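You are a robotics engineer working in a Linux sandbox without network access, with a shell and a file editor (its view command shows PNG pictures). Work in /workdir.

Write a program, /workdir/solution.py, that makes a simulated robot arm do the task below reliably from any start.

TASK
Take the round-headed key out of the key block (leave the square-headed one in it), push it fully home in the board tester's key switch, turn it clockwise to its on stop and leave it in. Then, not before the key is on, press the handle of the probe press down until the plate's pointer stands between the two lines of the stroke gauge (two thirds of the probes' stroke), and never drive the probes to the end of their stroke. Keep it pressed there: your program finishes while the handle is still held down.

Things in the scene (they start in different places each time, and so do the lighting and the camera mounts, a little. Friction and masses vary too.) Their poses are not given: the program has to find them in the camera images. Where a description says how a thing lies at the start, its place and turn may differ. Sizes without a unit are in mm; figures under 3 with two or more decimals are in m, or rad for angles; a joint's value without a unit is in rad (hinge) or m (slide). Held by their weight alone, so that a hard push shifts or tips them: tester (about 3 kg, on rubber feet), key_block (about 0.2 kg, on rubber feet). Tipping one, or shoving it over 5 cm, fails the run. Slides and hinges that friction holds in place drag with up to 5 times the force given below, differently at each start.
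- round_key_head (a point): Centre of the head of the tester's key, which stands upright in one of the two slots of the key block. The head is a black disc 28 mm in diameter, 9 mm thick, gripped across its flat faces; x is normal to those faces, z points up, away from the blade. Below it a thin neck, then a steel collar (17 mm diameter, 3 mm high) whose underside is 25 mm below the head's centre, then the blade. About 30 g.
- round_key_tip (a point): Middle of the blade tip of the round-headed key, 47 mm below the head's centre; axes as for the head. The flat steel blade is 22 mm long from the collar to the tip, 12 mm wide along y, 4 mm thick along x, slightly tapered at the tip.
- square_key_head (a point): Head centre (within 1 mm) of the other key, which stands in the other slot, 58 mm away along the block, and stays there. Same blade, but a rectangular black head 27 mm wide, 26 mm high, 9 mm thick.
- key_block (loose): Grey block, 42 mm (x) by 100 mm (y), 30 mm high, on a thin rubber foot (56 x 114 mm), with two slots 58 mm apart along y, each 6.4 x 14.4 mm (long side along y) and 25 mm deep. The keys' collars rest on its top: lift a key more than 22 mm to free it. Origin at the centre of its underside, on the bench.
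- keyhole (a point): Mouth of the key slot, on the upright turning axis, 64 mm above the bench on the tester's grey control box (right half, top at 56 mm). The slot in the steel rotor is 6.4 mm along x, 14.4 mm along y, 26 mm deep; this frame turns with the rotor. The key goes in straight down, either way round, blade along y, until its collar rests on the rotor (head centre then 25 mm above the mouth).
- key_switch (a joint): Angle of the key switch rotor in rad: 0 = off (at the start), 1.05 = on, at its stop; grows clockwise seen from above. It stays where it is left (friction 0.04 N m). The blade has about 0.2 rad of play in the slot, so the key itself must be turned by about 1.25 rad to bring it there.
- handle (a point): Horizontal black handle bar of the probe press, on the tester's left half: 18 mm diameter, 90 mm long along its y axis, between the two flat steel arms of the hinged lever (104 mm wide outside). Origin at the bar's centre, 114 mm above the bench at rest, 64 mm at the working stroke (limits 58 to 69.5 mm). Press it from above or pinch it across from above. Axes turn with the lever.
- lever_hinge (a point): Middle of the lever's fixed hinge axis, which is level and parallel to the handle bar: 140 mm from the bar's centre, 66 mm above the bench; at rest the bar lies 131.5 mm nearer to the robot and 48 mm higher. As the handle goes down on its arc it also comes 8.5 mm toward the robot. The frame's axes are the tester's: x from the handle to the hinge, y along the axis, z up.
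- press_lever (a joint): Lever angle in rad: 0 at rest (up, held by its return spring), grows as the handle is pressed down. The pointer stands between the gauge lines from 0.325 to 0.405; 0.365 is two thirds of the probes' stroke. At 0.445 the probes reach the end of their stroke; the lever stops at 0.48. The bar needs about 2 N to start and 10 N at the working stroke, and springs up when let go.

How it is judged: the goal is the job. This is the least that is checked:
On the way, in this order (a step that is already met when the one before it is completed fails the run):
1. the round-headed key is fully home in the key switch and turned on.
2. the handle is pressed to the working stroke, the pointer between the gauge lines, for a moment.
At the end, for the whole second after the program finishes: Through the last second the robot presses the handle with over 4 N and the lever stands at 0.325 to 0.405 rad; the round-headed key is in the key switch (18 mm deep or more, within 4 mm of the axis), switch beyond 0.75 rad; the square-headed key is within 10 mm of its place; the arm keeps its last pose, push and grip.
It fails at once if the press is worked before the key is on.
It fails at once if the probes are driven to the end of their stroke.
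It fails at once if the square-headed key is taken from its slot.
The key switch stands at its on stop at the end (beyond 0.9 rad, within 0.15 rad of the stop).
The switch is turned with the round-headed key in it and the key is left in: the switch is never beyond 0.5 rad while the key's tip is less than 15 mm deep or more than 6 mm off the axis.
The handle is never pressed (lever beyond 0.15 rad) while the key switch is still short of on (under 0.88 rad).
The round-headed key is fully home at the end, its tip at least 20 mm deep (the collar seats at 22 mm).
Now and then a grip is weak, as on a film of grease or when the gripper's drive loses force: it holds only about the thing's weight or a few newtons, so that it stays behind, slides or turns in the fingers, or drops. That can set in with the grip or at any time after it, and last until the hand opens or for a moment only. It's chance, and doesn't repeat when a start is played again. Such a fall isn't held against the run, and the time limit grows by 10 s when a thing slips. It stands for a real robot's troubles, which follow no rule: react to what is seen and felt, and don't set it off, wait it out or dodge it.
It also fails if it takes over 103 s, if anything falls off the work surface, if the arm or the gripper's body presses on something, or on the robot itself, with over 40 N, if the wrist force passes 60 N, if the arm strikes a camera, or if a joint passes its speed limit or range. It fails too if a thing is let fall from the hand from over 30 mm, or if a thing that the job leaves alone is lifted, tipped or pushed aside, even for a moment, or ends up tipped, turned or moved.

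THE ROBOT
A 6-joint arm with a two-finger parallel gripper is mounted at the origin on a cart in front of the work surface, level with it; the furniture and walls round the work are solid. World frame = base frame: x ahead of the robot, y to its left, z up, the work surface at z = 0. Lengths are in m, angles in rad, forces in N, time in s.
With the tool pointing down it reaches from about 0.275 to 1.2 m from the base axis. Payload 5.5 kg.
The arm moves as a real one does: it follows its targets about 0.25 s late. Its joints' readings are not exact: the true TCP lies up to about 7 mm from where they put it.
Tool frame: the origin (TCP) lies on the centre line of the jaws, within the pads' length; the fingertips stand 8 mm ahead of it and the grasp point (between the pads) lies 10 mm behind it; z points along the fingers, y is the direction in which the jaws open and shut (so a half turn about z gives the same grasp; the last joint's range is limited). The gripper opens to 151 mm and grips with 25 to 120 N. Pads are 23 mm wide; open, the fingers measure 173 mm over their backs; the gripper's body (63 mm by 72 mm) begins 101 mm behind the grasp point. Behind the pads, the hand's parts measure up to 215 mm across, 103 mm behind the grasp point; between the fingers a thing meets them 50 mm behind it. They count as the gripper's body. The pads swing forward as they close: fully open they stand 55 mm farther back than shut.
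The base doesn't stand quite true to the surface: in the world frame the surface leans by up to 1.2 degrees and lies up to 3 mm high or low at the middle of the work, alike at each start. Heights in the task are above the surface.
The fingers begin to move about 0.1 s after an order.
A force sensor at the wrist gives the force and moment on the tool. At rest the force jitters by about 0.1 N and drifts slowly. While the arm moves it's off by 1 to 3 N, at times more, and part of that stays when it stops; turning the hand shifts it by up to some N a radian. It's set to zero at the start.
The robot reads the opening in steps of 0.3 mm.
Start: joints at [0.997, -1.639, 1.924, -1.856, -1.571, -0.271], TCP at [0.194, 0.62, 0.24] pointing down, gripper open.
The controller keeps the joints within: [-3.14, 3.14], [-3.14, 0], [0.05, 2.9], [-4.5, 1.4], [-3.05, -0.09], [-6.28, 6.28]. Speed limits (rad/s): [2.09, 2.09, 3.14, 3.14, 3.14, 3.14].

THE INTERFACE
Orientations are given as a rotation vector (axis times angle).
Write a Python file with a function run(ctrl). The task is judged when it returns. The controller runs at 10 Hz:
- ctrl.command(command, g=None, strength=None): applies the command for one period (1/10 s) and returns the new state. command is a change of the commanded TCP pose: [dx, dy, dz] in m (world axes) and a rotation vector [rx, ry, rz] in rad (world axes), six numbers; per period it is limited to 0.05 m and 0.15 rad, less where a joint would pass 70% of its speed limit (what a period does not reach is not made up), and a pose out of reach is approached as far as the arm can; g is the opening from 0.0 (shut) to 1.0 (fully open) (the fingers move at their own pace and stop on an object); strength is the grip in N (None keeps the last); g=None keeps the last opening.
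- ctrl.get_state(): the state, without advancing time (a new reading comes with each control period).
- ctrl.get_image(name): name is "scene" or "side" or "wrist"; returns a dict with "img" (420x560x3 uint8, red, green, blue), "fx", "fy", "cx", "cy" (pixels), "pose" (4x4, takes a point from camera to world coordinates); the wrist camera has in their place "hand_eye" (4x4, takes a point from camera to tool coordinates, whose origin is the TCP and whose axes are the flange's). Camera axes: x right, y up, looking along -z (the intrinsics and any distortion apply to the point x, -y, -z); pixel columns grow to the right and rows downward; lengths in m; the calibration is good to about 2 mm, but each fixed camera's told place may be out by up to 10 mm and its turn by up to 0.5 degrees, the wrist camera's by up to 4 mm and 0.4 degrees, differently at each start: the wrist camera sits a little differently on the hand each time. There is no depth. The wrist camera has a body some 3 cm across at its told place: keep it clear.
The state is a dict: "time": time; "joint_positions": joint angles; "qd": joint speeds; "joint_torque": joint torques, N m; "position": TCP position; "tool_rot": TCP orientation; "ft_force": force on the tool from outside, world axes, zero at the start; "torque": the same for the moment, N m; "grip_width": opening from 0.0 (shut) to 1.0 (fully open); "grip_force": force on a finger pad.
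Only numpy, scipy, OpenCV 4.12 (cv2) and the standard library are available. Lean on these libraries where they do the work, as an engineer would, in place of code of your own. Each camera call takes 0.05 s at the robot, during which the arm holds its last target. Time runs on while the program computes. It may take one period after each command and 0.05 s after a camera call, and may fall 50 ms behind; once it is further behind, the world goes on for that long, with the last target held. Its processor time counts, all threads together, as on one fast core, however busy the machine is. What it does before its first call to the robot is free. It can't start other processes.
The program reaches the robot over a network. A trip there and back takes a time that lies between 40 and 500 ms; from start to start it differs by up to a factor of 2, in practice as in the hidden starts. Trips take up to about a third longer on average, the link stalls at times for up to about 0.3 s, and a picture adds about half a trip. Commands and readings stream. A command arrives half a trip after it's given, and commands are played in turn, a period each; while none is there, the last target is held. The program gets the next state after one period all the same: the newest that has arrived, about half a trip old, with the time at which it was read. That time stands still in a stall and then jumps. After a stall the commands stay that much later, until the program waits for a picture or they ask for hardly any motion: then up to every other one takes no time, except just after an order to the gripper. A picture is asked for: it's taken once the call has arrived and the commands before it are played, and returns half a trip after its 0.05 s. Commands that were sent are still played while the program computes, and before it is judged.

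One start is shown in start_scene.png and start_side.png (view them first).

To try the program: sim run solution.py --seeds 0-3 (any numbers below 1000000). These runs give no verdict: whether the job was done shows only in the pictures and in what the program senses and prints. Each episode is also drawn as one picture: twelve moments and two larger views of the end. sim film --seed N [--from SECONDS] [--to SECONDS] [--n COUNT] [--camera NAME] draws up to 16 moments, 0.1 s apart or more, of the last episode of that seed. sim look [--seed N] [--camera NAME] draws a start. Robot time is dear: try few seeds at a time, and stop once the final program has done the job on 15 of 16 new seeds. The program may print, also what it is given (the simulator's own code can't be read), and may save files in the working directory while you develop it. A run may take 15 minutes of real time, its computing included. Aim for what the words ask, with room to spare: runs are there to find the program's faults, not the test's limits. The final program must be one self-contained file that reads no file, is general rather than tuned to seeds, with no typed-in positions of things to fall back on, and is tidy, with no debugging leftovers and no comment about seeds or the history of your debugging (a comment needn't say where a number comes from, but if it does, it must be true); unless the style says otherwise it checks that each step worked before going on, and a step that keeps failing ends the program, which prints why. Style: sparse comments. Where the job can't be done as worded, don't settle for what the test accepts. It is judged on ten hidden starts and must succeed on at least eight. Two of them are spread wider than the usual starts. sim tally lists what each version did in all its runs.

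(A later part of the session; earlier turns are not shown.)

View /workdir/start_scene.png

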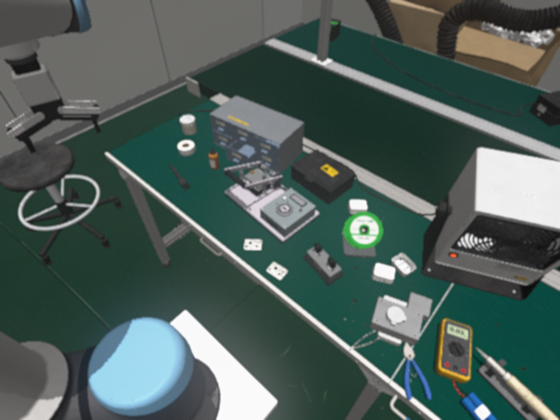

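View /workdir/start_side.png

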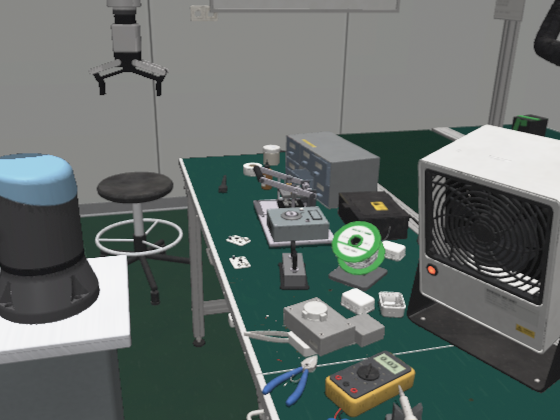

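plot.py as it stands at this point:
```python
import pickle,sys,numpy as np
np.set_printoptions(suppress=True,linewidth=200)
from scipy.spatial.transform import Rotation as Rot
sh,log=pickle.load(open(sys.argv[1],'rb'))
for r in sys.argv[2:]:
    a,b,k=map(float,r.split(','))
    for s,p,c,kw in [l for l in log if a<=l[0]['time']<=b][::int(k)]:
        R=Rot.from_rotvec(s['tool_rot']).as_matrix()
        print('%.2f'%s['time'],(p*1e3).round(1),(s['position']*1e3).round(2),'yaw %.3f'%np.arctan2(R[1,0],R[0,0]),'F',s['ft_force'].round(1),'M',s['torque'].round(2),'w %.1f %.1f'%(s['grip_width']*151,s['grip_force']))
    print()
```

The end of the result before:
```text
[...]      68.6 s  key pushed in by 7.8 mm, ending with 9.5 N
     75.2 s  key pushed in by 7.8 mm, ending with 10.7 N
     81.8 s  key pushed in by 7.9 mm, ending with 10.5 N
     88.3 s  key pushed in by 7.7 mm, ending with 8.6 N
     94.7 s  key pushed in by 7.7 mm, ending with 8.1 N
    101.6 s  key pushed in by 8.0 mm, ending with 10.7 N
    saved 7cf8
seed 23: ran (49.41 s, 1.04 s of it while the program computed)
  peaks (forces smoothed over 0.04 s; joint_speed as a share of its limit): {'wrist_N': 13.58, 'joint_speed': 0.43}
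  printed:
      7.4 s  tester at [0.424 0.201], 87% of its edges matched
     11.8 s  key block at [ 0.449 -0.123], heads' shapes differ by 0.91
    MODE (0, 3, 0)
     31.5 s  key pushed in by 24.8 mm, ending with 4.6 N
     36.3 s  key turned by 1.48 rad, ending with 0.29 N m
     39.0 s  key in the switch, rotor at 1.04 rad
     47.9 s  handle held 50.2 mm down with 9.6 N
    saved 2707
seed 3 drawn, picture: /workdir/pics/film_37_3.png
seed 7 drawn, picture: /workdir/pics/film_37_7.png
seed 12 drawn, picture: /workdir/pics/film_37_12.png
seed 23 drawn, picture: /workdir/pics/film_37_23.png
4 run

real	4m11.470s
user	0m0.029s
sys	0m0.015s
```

```bash
cd /workdir; python3 - <<'E'
import pickle,cv2,numpy as np
rows=[]
for t,idx in (('ba9f',(6,7,8)),('7cf8',(6,7,8)),('7cf8',(9,10,-1)),('2707',(5,6,7))):
    sh=pickle.load(open(f'd/r_{t}.pkl','rb'))[0]; print(t,[round(c['s']['time'],1) for c in sh])
    rows.append(np.hstack([sh[min(i,len(sh)-1)]['img'][...,::-1] for i in idx]))
cv2.imwrite('m.png',np.vstack(rows))
for t in ('7341','7cf8'):
    log=pickle.load(open(f'd/r_{t}.pkl','rb'))[1]; print(t,[(round(s['time'],1),round(np.linalg.norm(s['ft_force']))) for s,*_ in log if np.linalg.norm(s['ft_force'])>25])
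E
python3 plot.py d/r_7341.pkl 22,62,5; python3 plot.py d/r_2707.pkl 29,32,2;  python3 plot.py d/r_7cf8.pkl 66,70,2
```

View /workdir/m.png

View /workdir/pics/film_37_12.png

```text
ba9f [2.7, 4.9, 7.9, 10.5, 13.2, 16.3, 24.7, 27.0, 29.6, 31.9, 34.8]
7cf8 [2.7, 4.8, 7.7, 10.5, 12.7, 15.8, 24.0, 26.3, 48.4, 57.1, 61.0]
7cf8 [2.7, 4.8, 7.7, 10.5, 12.7, 15.8, 24.0, 26.3, 48.4, 57.1, 61.0]
2707 [2.6, 4.5, 7.4, 9.7, 11.8, 14.7, 21.3, 39.0]
7341 [(54.2, 36), (54.4, 53), (54.5, 46)]
7cf8 [(53.3, 30), (53.4, 40), (53.5, 54), (53.6, 52)]
22.38 [472.8  85.4 259.8] [472.88  85.69 259.94] yaw 1.571 F [ 0.1  0.1 -0.4] M [-0.02 -0.01 -0.  ] w 150.9 0.0
22.88 [471.8  78.1 252.6] [472.77  84.7  259.06] yaw 1.607 F [ 0.1  0.  -0.8] M [-0.01 -0.02 -0.01] w 109.8 0.0
23.38 [469.8  63.2 238.1] [471.66  76.39 251.04] yaw 1.914 F [ 1.4 -0.7 -0.1] M [-0.02 -0.01 -0.  ] w 38.0 0.0
23.88 [467.3  44.5 220. ] [469.62  61.25 236.29] yaw 2.477 F [ 0.4  1.8 -0. ] M [-0.02 -0.01 -0.  ] w 38.0 0.0
24.38 [464.7  25.9 201.9] [467.12  42.77 218.32] yaw -3.121 F [ 0.9 -0.5 -0.5] M [-0.02 -0.01  0.01] w 38.0 0.0
24.88 [462.7  11.  187.4] [464.6   24.49 200.52] yaw -2.442 F [ 0.  -0.3  0.5] M [-0.02 -0.01 -0.  ] w 38.0 0.0
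25.37 [461.7   3.6 180.2] [462.64  10.49 186.91] yaw -1.922 F [ 0.4 -0.3  0.2] M [-0.03 -0.01 -0.  ] w 38.0 0.0
25.88 [461.6   3.4 129. ] [461.83   3.89 179.05] yaw -1.678 F [-0.3 -0.5  1. ] M [-0.04 -0.    0.  ] w 38.0 0.0
26.38 [461.6   3.4 111.2] [461.91   3.3  126.07] yaw -1.659 F [ 0.7 -1.4 -1.4] M [-0.03 -0.01 -0.  ] w 38.0 0.0
27.23 [461.7   2.4  84.2] [461.67   3.39 111.11] yaw -1.658 F [-0.  -0.5 -0.2] M [-0.03 -0.01  0.01] w 38.0 0.0
27.74 [461.7   0.8  40.9] [462.12   1.85  74.94] yaw -1.658 F [ 0.4 -0.5 -0.5] M [-0.02 -0.01  0.  ] w 38.0 0.0
28.24 [461.7   0.8  19.6] [461.8    0.81  38.23] yaw -1.657 F [-0.  -1.1 -1.1] M [-0.03 -0.01  0.  ] w 38.0 0.0
28.73 [461.7   0.8  19.6] [461.65   0.79  20.85] yaw -1.657 F [ 0.1 -0.3 -0.4] M [-0.02 -0.01  0.  ] w 38.0 0.0
29.24 [461.7   0.8  19.6] [461.69   0.8   19.61] yaw -1.657 F [-0.  -0.1 -0.4] M [-0.02 -0.02 -0.  ] w 38.0 0.0
29.74 [461.7   0.8  18.3] [461.68   0.78  19.31] yaw -1.657 F [ 0.1 -0.  -0.3] M [-0.02 -0.01 -0.  ] w 38.0 0.0
30.24 [461.7   0.8  17.2] [461.69   0.8   18.2 ] yaw -1.657 F [ 0.  -0.2  0.1] M [-0.03 -0.02  0.  ] w 38.0 0.0
30.74 [461.7   0.8  16.1] [461.69   0.79  17.11] yaw -1.657 F [ 0.1 -0.3 -0.2] M [-0.02 -0.01  0.  ] w 38.0 0.0
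31.23 [461.7   0.8  15. ] [461.7    0.78  16.05] yaw -1.657 F [-0.  -0.2 -0.1] M [-0.03 -0.01 -0.  ] w 38.0 0.0
31.74 [461.7   0.8  14. ] [461.7    0.79  14.95] yaw -1.657 F [ 0.1 -0.3 -0.1] M [-0.03 -0.01 -0.  ] w 38.0 0.0
32.24 [461.7   0.8  12.9] [461.67   0.78  13.86] yaw -1.657 F [ 0.1 -0.3 -0.4] M [-0.03 -0.01 -0.  ] w 38.0 0.0
32.74 [461.7   0.8  11.8] [461.68   0.78  12.78] yaw -1.657 F [-0.3 -0.5 -0.3] M [-0.02  0.   -0.01] w 38.0 0.0
33.24 [461.7   0.8  10.7] [461.67   0.79  11.71] yaw -1.657 F [-0.1 -0.1  0. ] M [-0.03 -0.01 -0.01] w 38.0 0.0
33.73 [461.7   0.8   9.6] [461.69   0.79  10.65] yaw -1.657 F [-0.2 -0.1 -0.3] M [-0.03 -0.02 -0.  ] w 38.0 0.0
34.23 [461.7   0.8   8.6] [461.71   0.76   9.59] yaw -1.657 F [-0.1 -0.1 -0.2] M [-0.02 -0.01  0.  ] w 38.0 0.1
34.74 [461.8   0.8  11.6] [462.     0.71   9.27] yaw -1.657 F [-8.1  2.7 16.2] M [1.14 2.85 0.07] w 38.0 8.4
35.24 [461.8   0.8  11.6] [461.76   0.76  11.44] yaw -1.657 F [-0.1 -0.2 -1.1] M [-0.03 -0.    0.  ] w 25.4 30.1
35.74 [461.8   0.8  34.9] [461.67   0.79  12.1 ] yaw -1.657 F [ 0.3 -0.5 -1.1] M [-0.03 -0.02 -0.01] w 25.4 30.1
36.24 [461.8   0.8  87.6] [461.91   0.69  40.95] yaw -1.657 F [-0.3  0.1 -0.9] M [-0.03 -0.   -0.  ] w 25.4 30.1
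36.74 [461.8   0.8 121.9] [462.06   0.63  89.03] yaw -1.657 F [-0.4 -0.6 -1. ] M [-0.02 -0.   -0.  ] w 25.4 30.1
37.24 [461.7   0.7 180. ] [462.16   0.59 133.72] yaw -1.657 F [ 0.1  1.5 -1.7] M [-0.03 -0.01 -0.  ] w 25.4 30.1
37.74 [460.1   0.  180. ] [461.71   0.59 177.94] yaw -1.719 F [ 0.6 -0.7 -0.4] M [-0.02 -0.01 -0.  ] w 25.4 30.1
38.24 [457.8  -1.  180. ] [459.88  -0.1  179.92] yaw -2.198 F [-0.6  0.1 -0.3] M [-0.03 -0.02  0.  ] w 25.4 30.1
38.74 [456.6  -1.6 180. ] [457.68  -1.11 179.97] yaw -2.835 F [-0.9 -0.2 -1.6] M [-0.03 -0.01  0.  ] w 25.4 30.1
39.23 [456.6  -1.6 143.6] [456.79  -1.6  177.8 ] yaw -3.123 F [ 0.   0.5 -0.2] M [-0.02 -0.01 -0.01] w 25.4 30.1
39.74 [456.6  -1.6  76.1] [457.05  -1.77 136.28] yaw -3.141 F [-1.5  0.1 -0.4] M [-0.03 -0.01 -0.01] w 25.4 30.1
40.24 [456.6  -1.6  39.8] [457.03  -1.76  71.79] yaw -3.142 F [-0.5  1.1 -1.4] M [-0.02 -0.01  0.  ] w 25.4 30.1
40.74 [456.6  -1.6  18.5] [456.69  -1.61  39.32] yaw -3.142 F [-0.9  0.  -0.1] M [-0.02 -0.   -0.01] w 25.4 30.1
41.24 [456.6  -1.6  16.8] [456.59  -1.58  19.37] yaw 3.142 F [ 0.  -0.2 -0.6] M [-0.02 -0.    0.  ] w 25.4 30.1
41.74 [456.6  -1.6  16.8] [456.61  -1.58  16.83] yaw 3.142 F [-0.2 -0.1 -0.8] M [-0.02 -0.01  0.01] w 25.4 30.1
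42.24 [456.6  -1.6  15.6] [456.64  -1.61  16.7 ] yaw 3.142 F [-0.1 -0.2 -0.8] M [-0.03 -0.   -0.  ] w 25.4 30.1
42.74 [456.6  -1.6  14.6] [456.62  -1.6   15.6 ] yaw 3.142 F [ 0.1  0.2 -0.9] M [-0.02 -0.01 -0.  ] w 25.4 30.1
43.23 [456.6  -1.6  13.5] [456.64  -1.59  14.55] yaw -3.142 F [-0.1  0.  -0.7] M [-0.03 -0.01  0.  ] w 25.4 30.1
43.74 [456.6  -1.6  12.5] [456.64  -1.58  13.47] yaw 3.142 F [-0.4 -0.1 -0.5] M [-0.02 -0.    0.  ] w 25.4 30.1
44.24 [456.6  -1.6  11.4] [456.6   -1.59  12.36] yaw -3.142 F [-0.6  0.  -0.6] M [-0.02 -0.01 -0.  ] w 25.4 30.1
44.74 [456.6  -1.6  10.3] [456.63  -1.6   11.29] yaw 3.142 F [-0.5 -0.  -0.3] M [-0.02  0.02  0.  ] w 25.4 30.1
45.24 [456.8  -1.7  13.2] [457.15  -1.85  10.75] yaw -3.142 F [-4.7  0.8 14.3] M [0.39 1.72 0.01] w 25.4 31.6
45.74 [456.8  -1.7  19.1] [456.82  -1.67  12.81] yaw 3.142 F [-0.5  0.1 -0.5] M [-0.02 -0.01  0.01] w 38.0 0.0
46.24 [456.8  -1.7  93.2] [456.81  -1.68  30.4 ] yaw 3.142 F [-0.7  0.5 -0.6] M [-0.03 -0.01  0.01] w 38.0 0.0
46.74 [434.3  -1.6  98.8] [455.81  -1.93  89.14] yaw 3.142 F [0.3 0.3 0.6] M [-0.01 -0.1   0.  ] w 38.0 0.0
47.24 [411.9  -1.6 104.4] [428.67  -1.34 101.87] yaw 3.137 F [-0.8 -0.5  0.7] M [-0.07  0.94  0.02] w 38.0 0.0
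47.73 [411.9  -1.6 104.4] [411.7   -1.26 104.91] yaw 3.140 F [-0.4 -0.3 -0.4] M [-0.05  1.61  0.03] w 38.0 0.0
49.05 [422.4  -1.6  83.6] [411.96  -1.53 104.33] yaw 3.142 F [ 0.   0.2 -0.4] M [-0.03  1.6   0.02] w 38.0 0.0
49.55 [445.1  -1.6  38.5] [426.67  -2.96  76.7 ] yaw 3.140 F [-0.4 -0.1  1.2] M [-0.04  1.59  0.01] w 38.0 0.0
50.05 [455.7  -1.6  20. ] [445.16  -1.95  38.96] yaw 3.138 F [-1.3 -0.3 -0.6] M [-0.03  1.6   0.02] w 38.0 0.0
50.55 [456.6  -1.6  18.6] [455.24  -1.71  20.8 ] yaw 3.138 F [-0.1 -0.1 -0.3] M [-0.03  1.59  0.03] w 38.0 0.0
51.04 [456.6  -1.6  18.6] [456.54  -1.64  18.61] yaw 3.138 F [-0.2 -0.2 -0.3] M [-0.02  1.6   0.02] w 38.0 0.0
51.55 [457.1  -1.7  17.7] [456.59  -1.65  18.58] yaw 3.138 F [-0.3 -0.1 -0.5] M [-0.04  1.6   0.02] w 38.0 0.0
52.05 [457.7  -1.7  16.6] [457.15  -1.66  17.59] yaw 3.138 F [-0.1 -0.2 -0.4] M [-0.04  1.6   0.01] w 38.0 0.0
52.55 [458.3  -1.7  15.6] [457.75  -1.67  16.55] yaw 3.138 F [-0.2  0.4 -0.5] M [-0.02  1.59  0.02] w 38.0 0.0
53.04 [458.9  -1.7  14.5] [458.37  -1.69  15.51] yaw 3.138 F [-0.2 -0.2 -0.3] M [-0.03  1.6   0.02] w 38.0 0.0
53.55 [459.5  -1.7  13.4] [458.99  -1.67  14.41] yaw 3.138 F [-0.4 -0.2 -0.5] M [-0.03  1.6   0.01] w 38.0 0.0
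54.05 [460.1  -1.7  12.4] [459.63  -1.71  13.37] yaw 3.138 F [-7.4  0.6  6.9] M [0.46 2.65 0.34] w 38.0 3.5
54.55 [458.5  -1.7  15.3] [459.67  -1.74  13.39] yaw 3.138 F [-8.1  0.5  7.5] M [0.43 2.91 0.33] w 38.0 3.9
55.05 [458.5  -1.7  15.3] [458.59  -1.72  15.21] yaw 3.138 F [-0.2 -0.4 -0.5] M [-0.04  1.61  0.01] w 25.1 30.1
55.55 [441.6  -1.6  44.6] [457.25  -1.67  17.27] yaw 3.138 F [-0.4 -0.3 -1.3] M [-0.03  1.68  0.02] w 25.1 30.1
56.05 [416.9  -1.6  87.4] [439.22  -2.61  49.84] yaw 3.138 F [ 0.3 -0.9 -0.7] M [-0.03  1.66  0.02] w 25.1 30.1
56.55 [413.5  -1.6 136.6] [417.27  -2.29  87.59] yaw 3.138 F [-1.3  1.  -0.7] M [-0.03  1.7   0.02] w 25.1 30.1
57.04 [413.5  -1.6 180. ] [414.02  -2.1  145.05] yaw 3.138 F [-0. -1. -0.] M [-0.04  1.62  0.03] w 25.1 30.1
57.92 [427.4  10.3 181.9] [413.52  -1.55 179.88] yaw 3.138 F [ 0.2 -0.3 -0.6] M [-0.03  1.66  0.01] w 25.1 30.1
58.41 [524.6  93.9 195.5] [432.81  17.25 185.62] yaw -3.141 F [-2.  -0.8 -2. ] M [-0.17  1.63 -0.02] w 25.1 30.1
58.92 [572.3 134.9 202.2] [528.93  95.76 200.71] yaw -3.115 F [-0.  -0.5 -0.8] M [0.   0.27 0.01] w 25.1 30.1
59.41 [572.3 134.9 202.2] [569.92 132.76 202.12] yaw -3.102 F [-0.5 -0.4 -0.5] M [ 0.01 -0.06  0.01] w 25.1 30.1
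59.92 [572.3 134.9 202.2] [571.8  134.47 201.64] yaw -3.104 F [-0.4  0.8 -0.1] M [ 0.01 -0.87 -0.01] w 25.1 30.1
60.42 [572.3 134.9 202.2] [571.42 134.48 201.29] yaw -3.105 F [-0.6 -0.2 -0.5] M [ 0.02 -2.04 -0.01] w 25.1 30.1
60.91 [572.3 134.9 202.2] [571.2  134.49 201.49] yaw -3.104 F [ 0.6 -1.  -0.3] M [ 0.03 -2.86 -0.03] w 25.1 30.1
61.42 [572.3 134.9 202.2] [571.68 134.48 201.91] yaw -3.102 F [ 0.2 -0.2 -0.3] M [ 0.02 -3.05 -0.03] w 25.1 30.1

29.04 [424.2 204.5 100.6] [424.25 204.42 101.74] yaw 1.409 F [-0.4  0.4 -0.4] M [-0.1  -0.06 -0.  ] w 7.0 29.7
29.25 [424.2 204.5  99.9] [424.2  204.44 100.95] yaw 1.409 F [-0.1  0.4 -0.4] M [-0.1  -0.06 -0.02] w 7.0 29.7
29.44 [424.2 204.5  99.3] [424.24 204.45 100.6 ] yaw 1.409 F [-0.1  0.4 -0.3] M [-0.1  -0.06 -0.02] w 7.0 29.7
29.65 [424.2 204.5  98.8] [424.2  204.46  99.96] yaw 1.409 F [ 0.2  0.1 -0.5] M [-0.1  -0.06 -0.01] w 7.0 29.7
29.85 [424.2 204.5  98.2] [424.21 204.48  99.42] yaw 1.409 F [ 0.1  0.2 -0.6] M [-0.11 -0.06 -0.02] w 7.0 29.7
30.04 [424.2 204.5  97.7] [424.2 204.5  98.9] yaw 1.409 F [-0.2  0.3 -0.3] M [-0.1  -0.07 -0.01] w 7.0 29.7
30.24 [424.2 204.6  97.1] [424.17 204.51  98.3 ] yaw 1.409 F [-0.3  0.3 -0.2] M [-0.11 -0.06 -0.01] w 7.0 29.7
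30.44 [424.2 204.6  96.5] [424.18 204.53  97.77] yaw 1.409 F [-0.4  0.3 -0.1] M [-0.1  -0.06 -0.01] w 7.0 29.7
30.65 [424.2 204.6  96. ] [424.17 204.53  97.18] yaw 1.409 F [-0.5  0.3 -0.4] M [-0.1  -0.06 -0.01] w 7.0 29.7
30.84 [424.2 204.6  95.4] [424.16 204.55  96.66] yaw 1.409 F [-0.4  0.3 -0.2] M [-0.1  -0.05 -0.01] w 7.0 29.7
31.05 [424.2 204.6  94.9] [424.16 204.56  96.08] yaw 1.409 F [-0.2  0.5  0. ] M [-0.1  -0.04 -0.01] w 7.0 29.7
31.25 [424.2 204.6  94.3] [424.15 204.59  95.52] yaw 1.409 F [-0.   0.4 -0.1] M [-0.11 -0.05 -0.01] w 7.0 29.7
31.44 [424.1 204.6  93.7] [424.15 204.6   95.  ] yaw 1.409 F [-0.5  0.3  1.3] M [-0.09  0.09 -0.01] w 7.0 29.9
31.63 [424.1 204.6  93.9] [424.47 204.64  94.79] yaw 1.409 F [-1.5 -0.   6.9] M [-0.11  0.53 -0.01] w 7.0 30.8
31.84 [424.2 204.6  94.9] [424.83 204.68  94.6 ] yaw 1.409 F [-2.8 -0.  12.7] M [-0.14  1.1   0.01] w 7.0 31.6

66.03 [428.6 293.1 114.8] [428.57 293.1  116.36] yaw -2.930 F [-0.5 -0.1  0.1] M [ 0.58 -2.92 -0.03] w 25.1 30.1
66.23 [428.6 293.1 114.3] [428.56 293.1  115.83] yaw -2.930 F [-0.2 -0.   0.1] M [ 0.58 -2.91 -0.03] w 25.1 30.1
66.43 [428.6 293.1 113.8] [428.57 293.09 115.29] yaw -2.930 F [-0.5 -0.1 -0.4] M [ 0.59 -2.9  -0.04] w 25.1 30.1
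66.62 [428.6 293.1 113.2] [428.58 293.11 114.76] yaw -2.930 F [-0.4  0.1 -0.4] M [ 0.58 -2.9  -0.03] w 25.1 30.1
66.83 [428.6 293.1 112.6] [428.56 293.1  114.21] yaw -2.930 F [-0.6  0.1 -0.1] M [ 0.58 -2.92 -0.03] w 25.1 30.1
67.02 [428.6 293.1 112.4] [428.62 293.1  113.7 ] yaw -2.930 F [-0.5  0.2  0. ] M [ 0.59 -2.91 -0.04] w 25.1 30.1
67.22 [428.6 293.1 111.8] [428.61 293.12 113.14] yaw -2.930 F [-0.6 -0.1 -0.2] M [ 0.59 -2.91 -0.05] w 25.1 30.1
67.43 [428.6 293.1 110.6] [428.61 293.12 112.65] yaw -2.930 F [-0.8 -0.  -0. ] M [ 0.58 -2.92 -0.04] w 25.1 30.1
67.62 [428.6 293.2 110.1] [428.62 293.13 112.36] yaw -2.930 F [-0.5  0.1 -0.1] M [ 0.58 -2.9  -0.04] w 25.1 30.1
67.83 [428.6 293.2 109.7] [428.64 293.14 111.56] yaw -2.930 F [-0.2  0.2 -0.1] M [ 0.58 -2.9  -0.02] w 25.1 30.1
68.03 [428.7 293.2 108.7] [428.65 293.14 110.65] yaw -2.930 F [-0.2  0.2 -0.5] M [ 0.59 -2.9  -0.02] w 25.1 30.1
68.22 [428.7 293.2 107.9] [428.67 293.14 110.12] yaw -2.930 F [-0.1  0.  -0.4] M [ 0.58 -2.9  -0.02] w 25.1 30.1
68.42 [428.7 293.2 107.4] [428.63 293.13 109.51] yaw -2.930 F [-0.5  0.   2.7] M [ 0.35 -1.77 -0.02] w 25.1 30.2
68.62 [428.7 293.2 106.9] [428.49 293.1  109.11] yaw -2.930 F [-0.6 -0.3  9.6] M [-0.2   0.74  0.01] w 25.1 30.5
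68.78 [428.6 293.1 112. ] [428.4  293.08 108.85] yaw -2.930 F [-1.1 -0.6 14.2] M [-0.55  2.3   0.01] w 25.1 30.7
69.03 [428.5 293.1 119.9] [428.27 293.07 108.5 ] yaw -2.930 F [-1.1 -0.7 20.3] M [-1.03  4.44  0.03] w 25.1 30.9
69.22 [428.9 293.  121.4] [428.38 293.09 108.96] yaw -2.930 F [-0.9 -0.5 12.5] M [-0.38  1.54  0.  ] w 25.1 30.6
69.43 [430.2 292.8 121.5] [428.6  293.11 112.72] yaw -2.930 F [-0.3 -0.1 -1.1] M [ 0.61 -2.91 -0.03] w 25.1 30.1
69.62 [430.2 292.8 121.5] [428.6  293.05 118.22] yaw -2.930 F [-0.9  0.3 -0.1] M [ 0.58 -2.86 -0.03] w 25.1 30.1
69.83 [430.2 292.8 121.5] [429.18 292.97 120.64] yaw -2.930 F [-0.5 -0.2 -0.4] M [ 0.59 -2.87 -0.04] w 25.1 30.1
```

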